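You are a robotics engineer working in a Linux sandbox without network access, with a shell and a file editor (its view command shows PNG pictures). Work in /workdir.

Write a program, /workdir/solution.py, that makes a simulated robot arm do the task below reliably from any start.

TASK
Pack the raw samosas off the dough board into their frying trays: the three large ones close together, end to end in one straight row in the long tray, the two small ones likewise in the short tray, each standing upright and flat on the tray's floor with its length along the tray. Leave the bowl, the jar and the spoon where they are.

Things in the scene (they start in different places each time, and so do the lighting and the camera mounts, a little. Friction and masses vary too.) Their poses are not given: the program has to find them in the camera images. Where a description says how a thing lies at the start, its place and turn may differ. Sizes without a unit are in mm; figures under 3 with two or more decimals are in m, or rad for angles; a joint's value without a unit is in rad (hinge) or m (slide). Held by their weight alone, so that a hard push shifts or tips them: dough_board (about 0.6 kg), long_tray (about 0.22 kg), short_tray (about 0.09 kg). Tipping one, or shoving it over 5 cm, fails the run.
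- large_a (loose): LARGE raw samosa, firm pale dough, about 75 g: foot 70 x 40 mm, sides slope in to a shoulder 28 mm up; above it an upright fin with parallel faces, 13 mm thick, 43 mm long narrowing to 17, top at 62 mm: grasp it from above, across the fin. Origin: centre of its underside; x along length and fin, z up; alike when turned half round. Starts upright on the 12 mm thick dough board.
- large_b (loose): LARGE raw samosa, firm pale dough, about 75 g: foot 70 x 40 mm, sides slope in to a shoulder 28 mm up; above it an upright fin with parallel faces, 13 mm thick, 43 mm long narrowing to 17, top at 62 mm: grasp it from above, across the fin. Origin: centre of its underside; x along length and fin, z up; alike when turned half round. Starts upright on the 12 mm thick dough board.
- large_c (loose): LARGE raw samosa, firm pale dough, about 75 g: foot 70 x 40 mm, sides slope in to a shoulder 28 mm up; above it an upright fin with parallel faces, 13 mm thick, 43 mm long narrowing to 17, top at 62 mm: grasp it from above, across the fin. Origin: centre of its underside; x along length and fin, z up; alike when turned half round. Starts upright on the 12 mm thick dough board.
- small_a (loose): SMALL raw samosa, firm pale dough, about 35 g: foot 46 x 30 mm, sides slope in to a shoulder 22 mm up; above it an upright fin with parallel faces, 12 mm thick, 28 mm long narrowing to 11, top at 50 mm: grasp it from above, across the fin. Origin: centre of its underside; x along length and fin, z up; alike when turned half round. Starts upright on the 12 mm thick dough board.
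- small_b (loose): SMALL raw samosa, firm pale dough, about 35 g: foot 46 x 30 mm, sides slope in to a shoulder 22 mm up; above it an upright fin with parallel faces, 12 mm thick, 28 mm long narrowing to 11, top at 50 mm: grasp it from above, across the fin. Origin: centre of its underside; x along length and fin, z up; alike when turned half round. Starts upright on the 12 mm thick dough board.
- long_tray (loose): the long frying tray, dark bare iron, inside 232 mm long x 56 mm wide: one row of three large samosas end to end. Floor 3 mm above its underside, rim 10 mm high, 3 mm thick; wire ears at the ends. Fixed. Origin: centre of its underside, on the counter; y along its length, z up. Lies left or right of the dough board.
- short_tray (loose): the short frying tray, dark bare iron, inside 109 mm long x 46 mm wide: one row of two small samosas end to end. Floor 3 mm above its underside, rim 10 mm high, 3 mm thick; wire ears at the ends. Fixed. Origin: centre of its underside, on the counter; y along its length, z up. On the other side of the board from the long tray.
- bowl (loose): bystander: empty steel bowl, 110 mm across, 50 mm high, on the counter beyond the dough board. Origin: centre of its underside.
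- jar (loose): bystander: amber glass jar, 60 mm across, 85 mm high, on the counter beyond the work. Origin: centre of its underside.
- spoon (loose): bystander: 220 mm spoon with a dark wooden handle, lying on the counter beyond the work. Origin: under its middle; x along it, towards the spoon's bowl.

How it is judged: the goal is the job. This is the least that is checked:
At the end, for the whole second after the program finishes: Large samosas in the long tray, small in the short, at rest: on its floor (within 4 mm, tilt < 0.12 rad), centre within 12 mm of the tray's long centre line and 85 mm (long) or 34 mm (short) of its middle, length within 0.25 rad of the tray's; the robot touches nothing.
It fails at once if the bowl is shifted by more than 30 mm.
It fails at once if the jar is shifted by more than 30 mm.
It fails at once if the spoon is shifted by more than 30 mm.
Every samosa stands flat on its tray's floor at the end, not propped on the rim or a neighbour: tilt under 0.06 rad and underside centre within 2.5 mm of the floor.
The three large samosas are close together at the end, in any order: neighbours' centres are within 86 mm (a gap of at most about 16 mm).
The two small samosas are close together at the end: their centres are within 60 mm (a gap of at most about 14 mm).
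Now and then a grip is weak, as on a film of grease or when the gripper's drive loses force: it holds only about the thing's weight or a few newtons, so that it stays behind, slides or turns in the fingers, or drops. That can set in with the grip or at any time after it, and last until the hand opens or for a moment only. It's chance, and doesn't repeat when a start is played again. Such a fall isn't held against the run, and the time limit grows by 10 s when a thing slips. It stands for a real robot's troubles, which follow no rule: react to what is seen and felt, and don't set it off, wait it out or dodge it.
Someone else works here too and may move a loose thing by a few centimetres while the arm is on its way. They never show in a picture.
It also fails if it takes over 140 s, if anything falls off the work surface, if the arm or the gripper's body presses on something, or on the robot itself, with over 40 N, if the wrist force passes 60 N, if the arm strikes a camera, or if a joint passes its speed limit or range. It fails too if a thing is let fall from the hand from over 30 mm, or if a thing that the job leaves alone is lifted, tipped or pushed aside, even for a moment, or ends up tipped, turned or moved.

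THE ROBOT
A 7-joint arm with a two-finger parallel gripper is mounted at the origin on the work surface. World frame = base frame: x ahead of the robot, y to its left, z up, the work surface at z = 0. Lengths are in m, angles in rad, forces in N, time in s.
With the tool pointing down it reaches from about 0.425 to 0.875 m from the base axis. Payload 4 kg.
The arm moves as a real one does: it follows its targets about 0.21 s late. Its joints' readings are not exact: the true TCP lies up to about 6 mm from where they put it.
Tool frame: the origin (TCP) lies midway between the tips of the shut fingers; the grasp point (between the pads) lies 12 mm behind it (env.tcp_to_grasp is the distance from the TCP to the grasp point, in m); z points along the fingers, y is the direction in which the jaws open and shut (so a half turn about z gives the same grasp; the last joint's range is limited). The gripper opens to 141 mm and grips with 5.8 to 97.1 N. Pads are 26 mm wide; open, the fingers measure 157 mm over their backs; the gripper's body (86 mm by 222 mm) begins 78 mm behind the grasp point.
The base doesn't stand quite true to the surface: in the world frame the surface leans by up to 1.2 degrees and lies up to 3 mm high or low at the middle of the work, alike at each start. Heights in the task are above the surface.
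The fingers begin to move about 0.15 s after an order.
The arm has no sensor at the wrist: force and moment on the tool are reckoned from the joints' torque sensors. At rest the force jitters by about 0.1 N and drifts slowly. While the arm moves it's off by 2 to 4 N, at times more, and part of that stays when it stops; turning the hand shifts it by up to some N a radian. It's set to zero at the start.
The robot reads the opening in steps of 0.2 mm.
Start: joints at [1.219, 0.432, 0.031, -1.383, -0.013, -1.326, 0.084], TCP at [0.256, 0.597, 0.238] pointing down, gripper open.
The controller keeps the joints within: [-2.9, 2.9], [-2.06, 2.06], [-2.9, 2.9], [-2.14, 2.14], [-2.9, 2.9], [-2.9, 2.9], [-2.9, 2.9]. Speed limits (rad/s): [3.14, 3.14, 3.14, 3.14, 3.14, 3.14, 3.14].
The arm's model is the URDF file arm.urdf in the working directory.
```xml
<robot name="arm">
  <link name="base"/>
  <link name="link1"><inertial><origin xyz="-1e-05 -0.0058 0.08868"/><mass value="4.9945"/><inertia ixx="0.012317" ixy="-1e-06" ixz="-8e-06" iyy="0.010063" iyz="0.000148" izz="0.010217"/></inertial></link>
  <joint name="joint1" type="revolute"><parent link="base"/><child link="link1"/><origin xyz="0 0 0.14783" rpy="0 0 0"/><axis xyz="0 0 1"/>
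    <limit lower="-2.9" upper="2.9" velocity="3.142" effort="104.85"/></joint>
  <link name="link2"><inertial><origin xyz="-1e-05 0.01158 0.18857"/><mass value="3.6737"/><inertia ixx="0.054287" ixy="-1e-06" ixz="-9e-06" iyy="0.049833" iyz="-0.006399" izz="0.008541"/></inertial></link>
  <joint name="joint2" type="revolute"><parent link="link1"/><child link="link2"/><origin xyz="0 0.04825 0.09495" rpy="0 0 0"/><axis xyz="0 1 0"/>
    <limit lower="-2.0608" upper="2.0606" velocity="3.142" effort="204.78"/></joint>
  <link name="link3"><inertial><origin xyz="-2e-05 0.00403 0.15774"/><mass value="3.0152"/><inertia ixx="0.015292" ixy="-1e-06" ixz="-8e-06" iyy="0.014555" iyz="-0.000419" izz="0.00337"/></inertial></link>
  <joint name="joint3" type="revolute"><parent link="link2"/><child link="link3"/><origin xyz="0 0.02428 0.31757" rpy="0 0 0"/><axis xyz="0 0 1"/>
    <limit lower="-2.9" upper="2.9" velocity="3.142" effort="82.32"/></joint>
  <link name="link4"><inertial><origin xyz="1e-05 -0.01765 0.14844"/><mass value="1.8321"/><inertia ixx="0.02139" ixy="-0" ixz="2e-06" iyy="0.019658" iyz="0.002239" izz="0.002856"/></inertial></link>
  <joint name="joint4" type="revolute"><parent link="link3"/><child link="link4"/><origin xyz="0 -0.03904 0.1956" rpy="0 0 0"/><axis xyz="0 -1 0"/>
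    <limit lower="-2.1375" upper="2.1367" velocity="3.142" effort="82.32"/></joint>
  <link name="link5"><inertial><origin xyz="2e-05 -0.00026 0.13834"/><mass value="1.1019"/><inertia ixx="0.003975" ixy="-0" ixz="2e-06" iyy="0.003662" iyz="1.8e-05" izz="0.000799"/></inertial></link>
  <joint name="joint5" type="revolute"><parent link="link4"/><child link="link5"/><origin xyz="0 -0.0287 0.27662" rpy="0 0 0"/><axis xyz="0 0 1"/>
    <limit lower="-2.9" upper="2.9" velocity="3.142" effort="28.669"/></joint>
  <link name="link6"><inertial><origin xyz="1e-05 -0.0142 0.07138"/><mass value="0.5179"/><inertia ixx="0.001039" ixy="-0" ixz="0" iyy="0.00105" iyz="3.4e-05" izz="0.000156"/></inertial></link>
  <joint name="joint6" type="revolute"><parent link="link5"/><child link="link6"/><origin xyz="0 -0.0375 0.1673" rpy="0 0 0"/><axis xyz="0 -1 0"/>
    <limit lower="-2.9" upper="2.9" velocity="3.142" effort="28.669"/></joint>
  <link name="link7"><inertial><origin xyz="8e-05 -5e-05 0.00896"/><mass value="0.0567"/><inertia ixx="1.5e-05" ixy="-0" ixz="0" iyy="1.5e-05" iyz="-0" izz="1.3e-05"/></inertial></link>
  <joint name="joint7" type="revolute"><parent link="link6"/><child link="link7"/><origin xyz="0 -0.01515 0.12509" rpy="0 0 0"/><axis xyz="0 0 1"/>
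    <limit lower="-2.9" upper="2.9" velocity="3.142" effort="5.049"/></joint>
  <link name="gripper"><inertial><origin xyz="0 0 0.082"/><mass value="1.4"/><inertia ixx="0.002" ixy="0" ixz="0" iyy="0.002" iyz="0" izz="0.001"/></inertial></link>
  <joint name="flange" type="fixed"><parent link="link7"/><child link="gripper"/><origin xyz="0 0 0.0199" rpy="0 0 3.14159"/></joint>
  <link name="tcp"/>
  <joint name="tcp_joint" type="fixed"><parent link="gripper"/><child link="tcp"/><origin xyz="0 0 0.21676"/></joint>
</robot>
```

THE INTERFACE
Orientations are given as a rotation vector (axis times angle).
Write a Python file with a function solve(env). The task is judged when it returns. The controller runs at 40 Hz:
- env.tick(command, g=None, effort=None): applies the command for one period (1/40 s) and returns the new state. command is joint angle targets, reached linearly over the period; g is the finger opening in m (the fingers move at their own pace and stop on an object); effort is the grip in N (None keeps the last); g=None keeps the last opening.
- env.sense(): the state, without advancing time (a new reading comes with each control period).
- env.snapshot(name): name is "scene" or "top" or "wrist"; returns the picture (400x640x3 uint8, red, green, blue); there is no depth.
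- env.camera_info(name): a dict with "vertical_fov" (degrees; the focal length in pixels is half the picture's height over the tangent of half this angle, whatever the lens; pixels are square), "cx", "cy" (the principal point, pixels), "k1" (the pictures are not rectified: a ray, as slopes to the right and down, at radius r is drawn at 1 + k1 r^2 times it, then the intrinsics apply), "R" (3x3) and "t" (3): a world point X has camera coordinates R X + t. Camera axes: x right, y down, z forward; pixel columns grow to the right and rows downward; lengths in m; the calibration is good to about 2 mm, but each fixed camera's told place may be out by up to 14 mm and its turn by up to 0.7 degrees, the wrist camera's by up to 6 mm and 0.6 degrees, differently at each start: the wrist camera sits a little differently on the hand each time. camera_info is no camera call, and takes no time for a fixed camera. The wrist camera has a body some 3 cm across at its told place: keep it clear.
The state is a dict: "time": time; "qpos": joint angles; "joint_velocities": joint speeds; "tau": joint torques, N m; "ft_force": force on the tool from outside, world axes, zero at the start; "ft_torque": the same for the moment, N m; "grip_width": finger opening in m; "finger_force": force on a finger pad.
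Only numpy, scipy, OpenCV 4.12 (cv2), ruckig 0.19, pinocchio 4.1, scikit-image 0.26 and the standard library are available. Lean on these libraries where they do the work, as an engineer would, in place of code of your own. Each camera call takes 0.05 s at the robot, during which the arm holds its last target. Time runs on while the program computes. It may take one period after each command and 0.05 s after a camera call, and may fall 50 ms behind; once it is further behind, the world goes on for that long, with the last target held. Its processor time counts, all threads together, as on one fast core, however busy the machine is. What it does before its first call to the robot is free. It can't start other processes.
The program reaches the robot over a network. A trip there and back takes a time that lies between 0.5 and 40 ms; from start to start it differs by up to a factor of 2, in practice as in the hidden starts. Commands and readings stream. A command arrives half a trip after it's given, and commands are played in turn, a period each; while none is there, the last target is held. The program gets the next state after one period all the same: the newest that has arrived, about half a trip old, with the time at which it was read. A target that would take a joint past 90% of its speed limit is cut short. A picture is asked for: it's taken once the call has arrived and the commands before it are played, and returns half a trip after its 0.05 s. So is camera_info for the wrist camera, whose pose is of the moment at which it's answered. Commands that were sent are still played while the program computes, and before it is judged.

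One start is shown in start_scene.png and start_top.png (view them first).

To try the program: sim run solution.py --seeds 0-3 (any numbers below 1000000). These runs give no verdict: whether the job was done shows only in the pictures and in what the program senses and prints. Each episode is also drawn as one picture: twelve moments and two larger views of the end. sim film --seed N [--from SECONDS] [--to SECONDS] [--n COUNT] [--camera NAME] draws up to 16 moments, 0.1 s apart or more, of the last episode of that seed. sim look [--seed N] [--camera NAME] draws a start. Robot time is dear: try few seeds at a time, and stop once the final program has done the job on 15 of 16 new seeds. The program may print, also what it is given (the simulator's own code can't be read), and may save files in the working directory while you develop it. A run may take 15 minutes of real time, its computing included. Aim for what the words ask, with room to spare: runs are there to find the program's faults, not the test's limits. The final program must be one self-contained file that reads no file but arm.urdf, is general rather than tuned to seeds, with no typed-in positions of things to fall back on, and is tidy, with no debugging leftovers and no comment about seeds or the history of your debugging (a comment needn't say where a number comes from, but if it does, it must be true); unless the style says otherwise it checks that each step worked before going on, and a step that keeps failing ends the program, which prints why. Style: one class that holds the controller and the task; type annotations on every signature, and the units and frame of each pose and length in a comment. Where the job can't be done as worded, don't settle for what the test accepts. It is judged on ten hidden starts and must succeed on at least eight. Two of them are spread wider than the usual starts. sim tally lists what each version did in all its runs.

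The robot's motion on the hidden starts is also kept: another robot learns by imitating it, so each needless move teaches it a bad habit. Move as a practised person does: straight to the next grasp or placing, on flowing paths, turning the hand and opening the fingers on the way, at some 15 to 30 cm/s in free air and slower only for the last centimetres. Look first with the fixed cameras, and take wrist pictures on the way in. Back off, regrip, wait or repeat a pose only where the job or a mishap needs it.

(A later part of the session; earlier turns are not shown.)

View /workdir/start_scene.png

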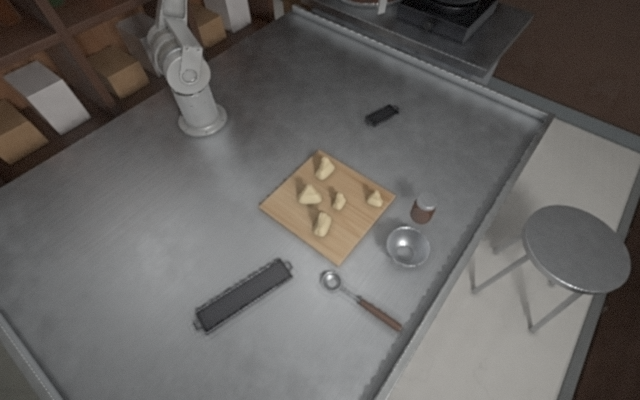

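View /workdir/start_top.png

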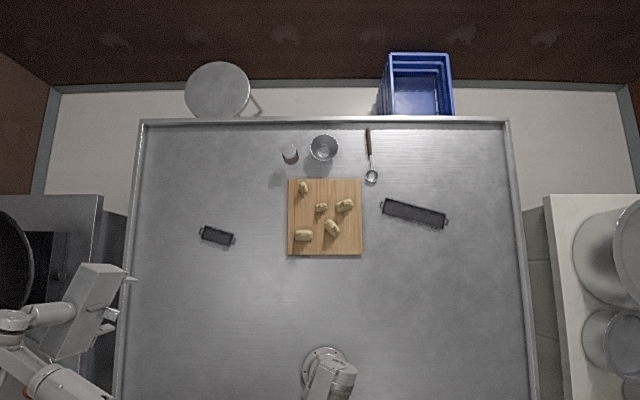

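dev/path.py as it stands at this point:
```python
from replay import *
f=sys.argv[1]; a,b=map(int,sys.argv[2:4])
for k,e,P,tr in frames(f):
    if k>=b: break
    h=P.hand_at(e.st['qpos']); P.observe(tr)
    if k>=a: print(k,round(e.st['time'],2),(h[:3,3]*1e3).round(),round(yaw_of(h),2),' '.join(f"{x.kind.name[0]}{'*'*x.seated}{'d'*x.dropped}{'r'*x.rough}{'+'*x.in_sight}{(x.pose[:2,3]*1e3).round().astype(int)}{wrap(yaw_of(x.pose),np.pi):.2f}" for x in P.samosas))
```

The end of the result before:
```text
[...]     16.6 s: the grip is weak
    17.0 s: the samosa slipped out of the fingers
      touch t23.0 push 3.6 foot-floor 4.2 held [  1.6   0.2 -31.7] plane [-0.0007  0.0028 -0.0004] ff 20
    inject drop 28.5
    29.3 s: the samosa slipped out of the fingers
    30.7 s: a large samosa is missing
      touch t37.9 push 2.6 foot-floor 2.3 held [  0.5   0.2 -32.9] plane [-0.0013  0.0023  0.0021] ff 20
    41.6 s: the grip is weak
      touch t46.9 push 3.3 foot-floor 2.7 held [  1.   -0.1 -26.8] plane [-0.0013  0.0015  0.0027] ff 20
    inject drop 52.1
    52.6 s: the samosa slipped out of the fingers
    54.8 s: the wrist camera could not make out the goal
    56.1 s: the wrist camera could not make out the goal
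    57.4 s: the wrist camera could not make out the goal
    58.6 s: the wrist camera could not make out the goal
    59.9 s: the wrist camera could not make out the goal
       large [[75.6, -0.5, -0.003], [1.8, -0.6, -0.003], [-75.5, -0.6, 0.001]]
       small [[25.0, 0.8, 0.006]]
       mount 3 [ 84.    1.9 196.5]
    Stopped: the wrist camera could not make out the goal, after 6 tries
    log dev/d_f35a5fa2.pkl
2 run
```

```bash
cd /workdir; python3 dev/path.py dev/d_61340889.pkl 3 34; python3 dev/replay.py dev/d_61340889.pkl 3 33; cp dev/m.png dev/m2.png;  python3 dev/path.py dev/d_f35a5fa2.pkl 20 48;python3 dev/replay.py dev/d_f35a5fa2.pkl 20 50
```

View /workdir/dev/m2.png

View /workdir/dev/m.png

```text
3 7.21 [517. 269. 132.] 1.01 l[459 -83]-0.00 lr[625  -1]0.86 l[545  23]1.35 sr[559 -97]0.89 sd+[476 191]0.64
4 7.95 [491. 217. 106.] 0.74 l[459 -83]-0.00 l+[630  -5]0.83 l+[547  17]1.34 sr[559 -97]0.89 sd+[475 192]0.62
5 8.47 [476. 191.  96.] 0.63 l[459 -83]-0.00 l[630  -5]0.83 l+[547  19]1.36 sr[559 -97]0.89 sd+[475 193]0.62
6 10.68 [508. 256. 134.] 1.0 l[459 -83]-0.00 l[630  -5]0.83 l[547  19]1.36 sr[559 -97]0.89
7 11.24 [548. 384. 134.] 1.67 l[459 -83]-0.00 l[630  -5]0.83 l[547  19]1.36 sr[559 -97]0.89
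8 11.68 [566. 414.  97.] 1.85 l[459 -83]-0.00 l[630  -5]0.83 l[547  19]1.36 sr[559 -97]0.89
9 13.05 [565. 416.  44.] 1.85 l[459 -83]-0.00 l[630  -5]0.83 l[547  19]1.36 sr[559 -97]0.89 s+[567 418]-1.29
10 15.59 [557. -70. 136.] 0.94 l+[457 -84]-0.02 l+[625  -1]0.83 l+[543  22]1.36 s+[557 -99]0.66 s*[567 418]-1.29
11 16.36 [558. -96.  86.] 0.73 l[457 -84]-0.02 l+[625   0]0.84 l+[543  23]1.36 s+[557 -99]0.67 s*[567 418]-1.29
12 20.42 [571. 157. 134.] 1.33 l[457 -84]-0.02 l[625   0]0.84 l[543  23]1.36 s*[567 418]-1.29 sd+[568  73]0.96
13 21.21 [568. 101. 108.] 1.1 l[457 -84]-0.02 l+[627  -3]0.84 l[543  23]1.36 s*[567 418]-1.29 sd+[568  77]0.97
14 21.6 [570.  76. 104.] 0.97 l[457 -84]-0.02 l+[627  -3]0.88 l+[544  19]1.33 s*[567 418]-1.29 sd+[567  77]0.98
15 25.49 [574. 196. 136.] 1.36 l[457 -84]-0.02 l[627  -3]0.88 l[544  19]1.33 s*[562 417]-1.26
16 26.08 [578. 339. 134.] 1.74 l[457 -84]-0.02 l[627  -3]0.88 l[544  19]1.33 s*+[566 418]-1.29
17 26.98 [576. 366.  82.] 1.87 l[457 -84]-0.02 l[627  -3]0.88 l[544  19]1.33 s*[566 418]-1.29
18 28.57 [584. 359. 138.] 1.7 l[457 -84]-0.02 l[627  -3]0.88 l[544  19]1.33 s*[566 418]-1.29 sdr[622 327]0.77
19 29.14 [611. 336. 138.] 0.97 l[457 -84]-0.02 l[627  -3]0.88 l[544  19]1.33 s*[566 418]-1.29 sd+[637 312]0.28
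20 30.03 [631. 314.  80.] 0.47 l[457 -84]-0.02 l[627  -3]0.88 l[544  19]1.33 s*[566 418]-1.29 sd[637 312]0.28
21 30.27 [635. 307.  78.] 0.32 l[457 -84]-0.02 l[627  -3]0.88 l[544  19]1.33 s*[566 418]-1.29 sd+[636 313]0.26
22 30.59 [639. 305.  79.] 0.28 l[457 -84]-0.02 l[627  -3]0.88 l[544  19]1.33 s*[566 418]-1.29 sd+[637 313]0.25
23 32.88 [646. 301. 106.] 0.25 l[457 -84]-0.02 l[627  -3]0.88 l[544  19]1.33 s*[566 418]-1.29 sd+[641 306]1.00
24 33.9 [638. 308.  81.] 0.8 l[457 -84]-0.02 l[627  -3]0.88 l[544  19]1.33 s*[566 418]-1.29 sd[641 306]1.00
25 34.14 [636. 310.  79.] 0.97 l[457 -84]-0.02 l[627  -3]0.88 l[544  19]1.33 s*[566 418]-1.29 sd+[642 306]1.06
26 34.53 [634. 311.  79.] 1.01 l[457 -84]-0.02 l[627  -3]0.88 l[544  19]1.33 s*[566 418]-1.29 sd+[636 312]0.31
27 35.52 [635. 309.  72.] 0.52 l[457 -84]-0.02 l[627  -3]0.88 l[544  19]1.33 s*[566 418]-1.29 sd[636 312]0.31
28 36.07 [640. 305.  84.] 0.31 l[457 -84]-0.02 l[627  -3]0.88 l[544  19]1.33 s*[566 418]-1.29 sd+[637 313]0.26
29 36.43 [643. 306.  92.] 0.31 l[457 -84]-0.02 l[627  -3]0.88 l[544  19]1.33 s*[566 418]-1.29 sd+[641 306]0.90
30 37.38 [637. 304.  68.] 0.72 l[457 -84]-0.02 l[627  -3]0.88 l[544  19]1.33 s*[566 418]-1.29 sd[641 306]0.90
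31 37.62 [635. 307.  74.] 0.87 l[457 -84]-0.02 l[627  -3]0.88 l[544  19]1.33 s*[566 418]-1.29 sd[641 306]0.90
32 37.86 [635. 310.  79.] 0.9 l[457 -84]-0.02 l[627  -3]0.88 l[544  19]1.33 s*[566 418]-1.29 sd[641 306]0.90
20 26.04 [550. -90. 134.] 0.53 l+[ 551 -100]0.47 s+[645   2]1.10 s+[535  91]0.77 l*[544 406]-1.56 l*[545 329]-1.56
21 26.43 [ 553. -101.  102.] 0.51 l+[ 552 -100]0.48 s+[645   3]1.10 s+[535  92]0.77 l*[544 406]-1.56 l*[545 329]-1.56
22 29.07 [548.  88. 136.] 1.06 s+[647   0]1.10 s[535  92]0.77 l*[541 405]-1.56 l*[542 328]-1.56
23 30.69 [547. 179. 133.] 1.36 s[647   0]1.10 s+[537  87]0.72 l*[541 405]-1.56 l*[542 328]-1.56
24 32.33 [551. 120. 136.] 0.99 s+[648   0]1.15 s+[536  88]0.75 l*[541 405]-1.56 l*[542 328]-1.56 ldr[550  35]0.32
25 32.7 [552.  57. 136.] 0.51 s+[647   1]1.10 s+[535  89]0.74 l*[541 405]-1.56 l*[542 328]-1.56 ld+[553  41]0.97
26 33.58 [552.  38.  91.] 0.76 s+[646   0]1.08 s+[536  89]0.75 l*[541 405]-1.56 l*[542 328]-1.56 ld+[553  41]0.98
27 33.92 [551.  42.  90.] 0.95 s+[647   1]1.11 s+[536  89]0.77 l*[541 405]-1.56 l*[542 328]-1.56 ld+[553  41]0.99
28 35.97 [549.  93. 131.] 1.17 s+[648   0]1.13 s[536  89]0.77 l*[541 405]-1.56 l*[542 328]-1.56
29 36.53 [543. 229. 134.] 1.47 s[648   0]1.13 s[536  89]0.77 l*[542 405]-1.56 l*+[543 330]-1.56
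30 36.92 [545. 254. 101.] 1.58 s[648   0]1.13 s[536  89]0.77 l*[543 405]-1.56 l*+[544 330]-1.56
31 38.57 [541. 251.  43.] 1.59 s[648   0]1.13 s[536  89]0.77 l*[543 405]-1.56 l*+[544 331]-1.56 l+[545 253]-1.56
32 40.18 [635.  27. 137.] 1.18 s+[646   0]1.10 s+[535  89]0.73 l*[543 405]-1.56 l*[544 331]-1.56 l*[545 253]-1.56
33 40.6 [649.   6. 102.] 1.13 s+[646   0]1.12 s+[535  88]0.73 l*[543 405]-1.56 l*[544 331]-1.56 l*[545 253]-1.56
34 45.02 [ 515. -164.  136.] -0.59 s[535  88]0.73 l*[543 405]-1.56 l*[544 331]-1.56 l*[545 253]-1.56
35 45.56 [ 456. -235.  134.] -1.35 s[535  88]0.73 l*[543 405]-1.56 l*[544 331]-1.56 l*[545 253]-1.56
36 46.02 [ 431. -259.   93.] -1.55 s[535  88]0.73 l*[543 405]-1.56 l*[544 331]-1.56 l*[545 253]-1.56
37 47.66 [ 426. -258.   40.] -1.56 s[535  88]0.73 l*[543 405]-1.56 l*[544 331]-1.56 l*[545 253]-1.56 s+[ 430 -259]-1.56
38 49.15 [488. -63. 135.] -0.26 s+[535  93]0.76 l*[543 405]-1.56 l*[544 331]-1.56 l*[545 253]-1.56 s*[ 430 -259]-1.56
39 49.73 [520.  63. 133.] 0.57 s+[535  87]0.74 l*[543 405]-1.56 l*[544 331]-1.56 l*[545 253]-1.56 s*[ 430 -259]-1.56
40 50.12 [537.  91. 102.] 0.75 s+[536  89]0.75 l*[543 405]-1.56 l*[544 331]-1.56 l*[545 253]-1.56 s*[ 430 -259]-1.56
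41 53.44 [ 450. -158.  134.] -1.18 l*[543 405]-1.56 l*[544 331]-1.56 l*[545 253]-1.56 s*[ 430 -259]-1.56 sd[483 -62]-0.43
42 54.0 [471. -86. 133.] -0.62 l*[543 405]-1.56 l*[544 331]-1.56 l*[545 253]-1.56 s*[ 430 -259]-1.56 sd[483 -62]-0.43
43 54.24 [483. -63. 118.] -0.46 l*[543 405]-1.56 l*[544 331]-1.56 l*[545 253]-1.56 s*[ 430 -259]-1.56 sd[483 -62]-0.43
44 54.48 [484. -60.  92.] -0.43 l*[543 405]-1.56 l*[544 331]-1.56 l*[545 253]-1.56 s*[ 430 -259]-1.56 sd[483 -62]-0.43
45 54.73 [483. -61.  77.] -0.43 l*[543 405]-1.56 l*[544 331]-1.56 l*[545 253]-1.56 s*[ 430 -259]-1.56 sd[483 -62]-0.43
46 55.27 [482. -62.  76.] -0.43 l*[543 405]-1.56 l*[544 331]-1.56 l*[545 253]-1.56 s*[ 430 -259]-1.56 sd[483 -62]-0.43
47 55.51 [482. -62.  84.] -0.43 l*[543 405]-1.56 l*[544 331]-1.56 l*[545 253]-1.56 s*[ 430 -259]-1.56 sd[483 -62]-0.43
```

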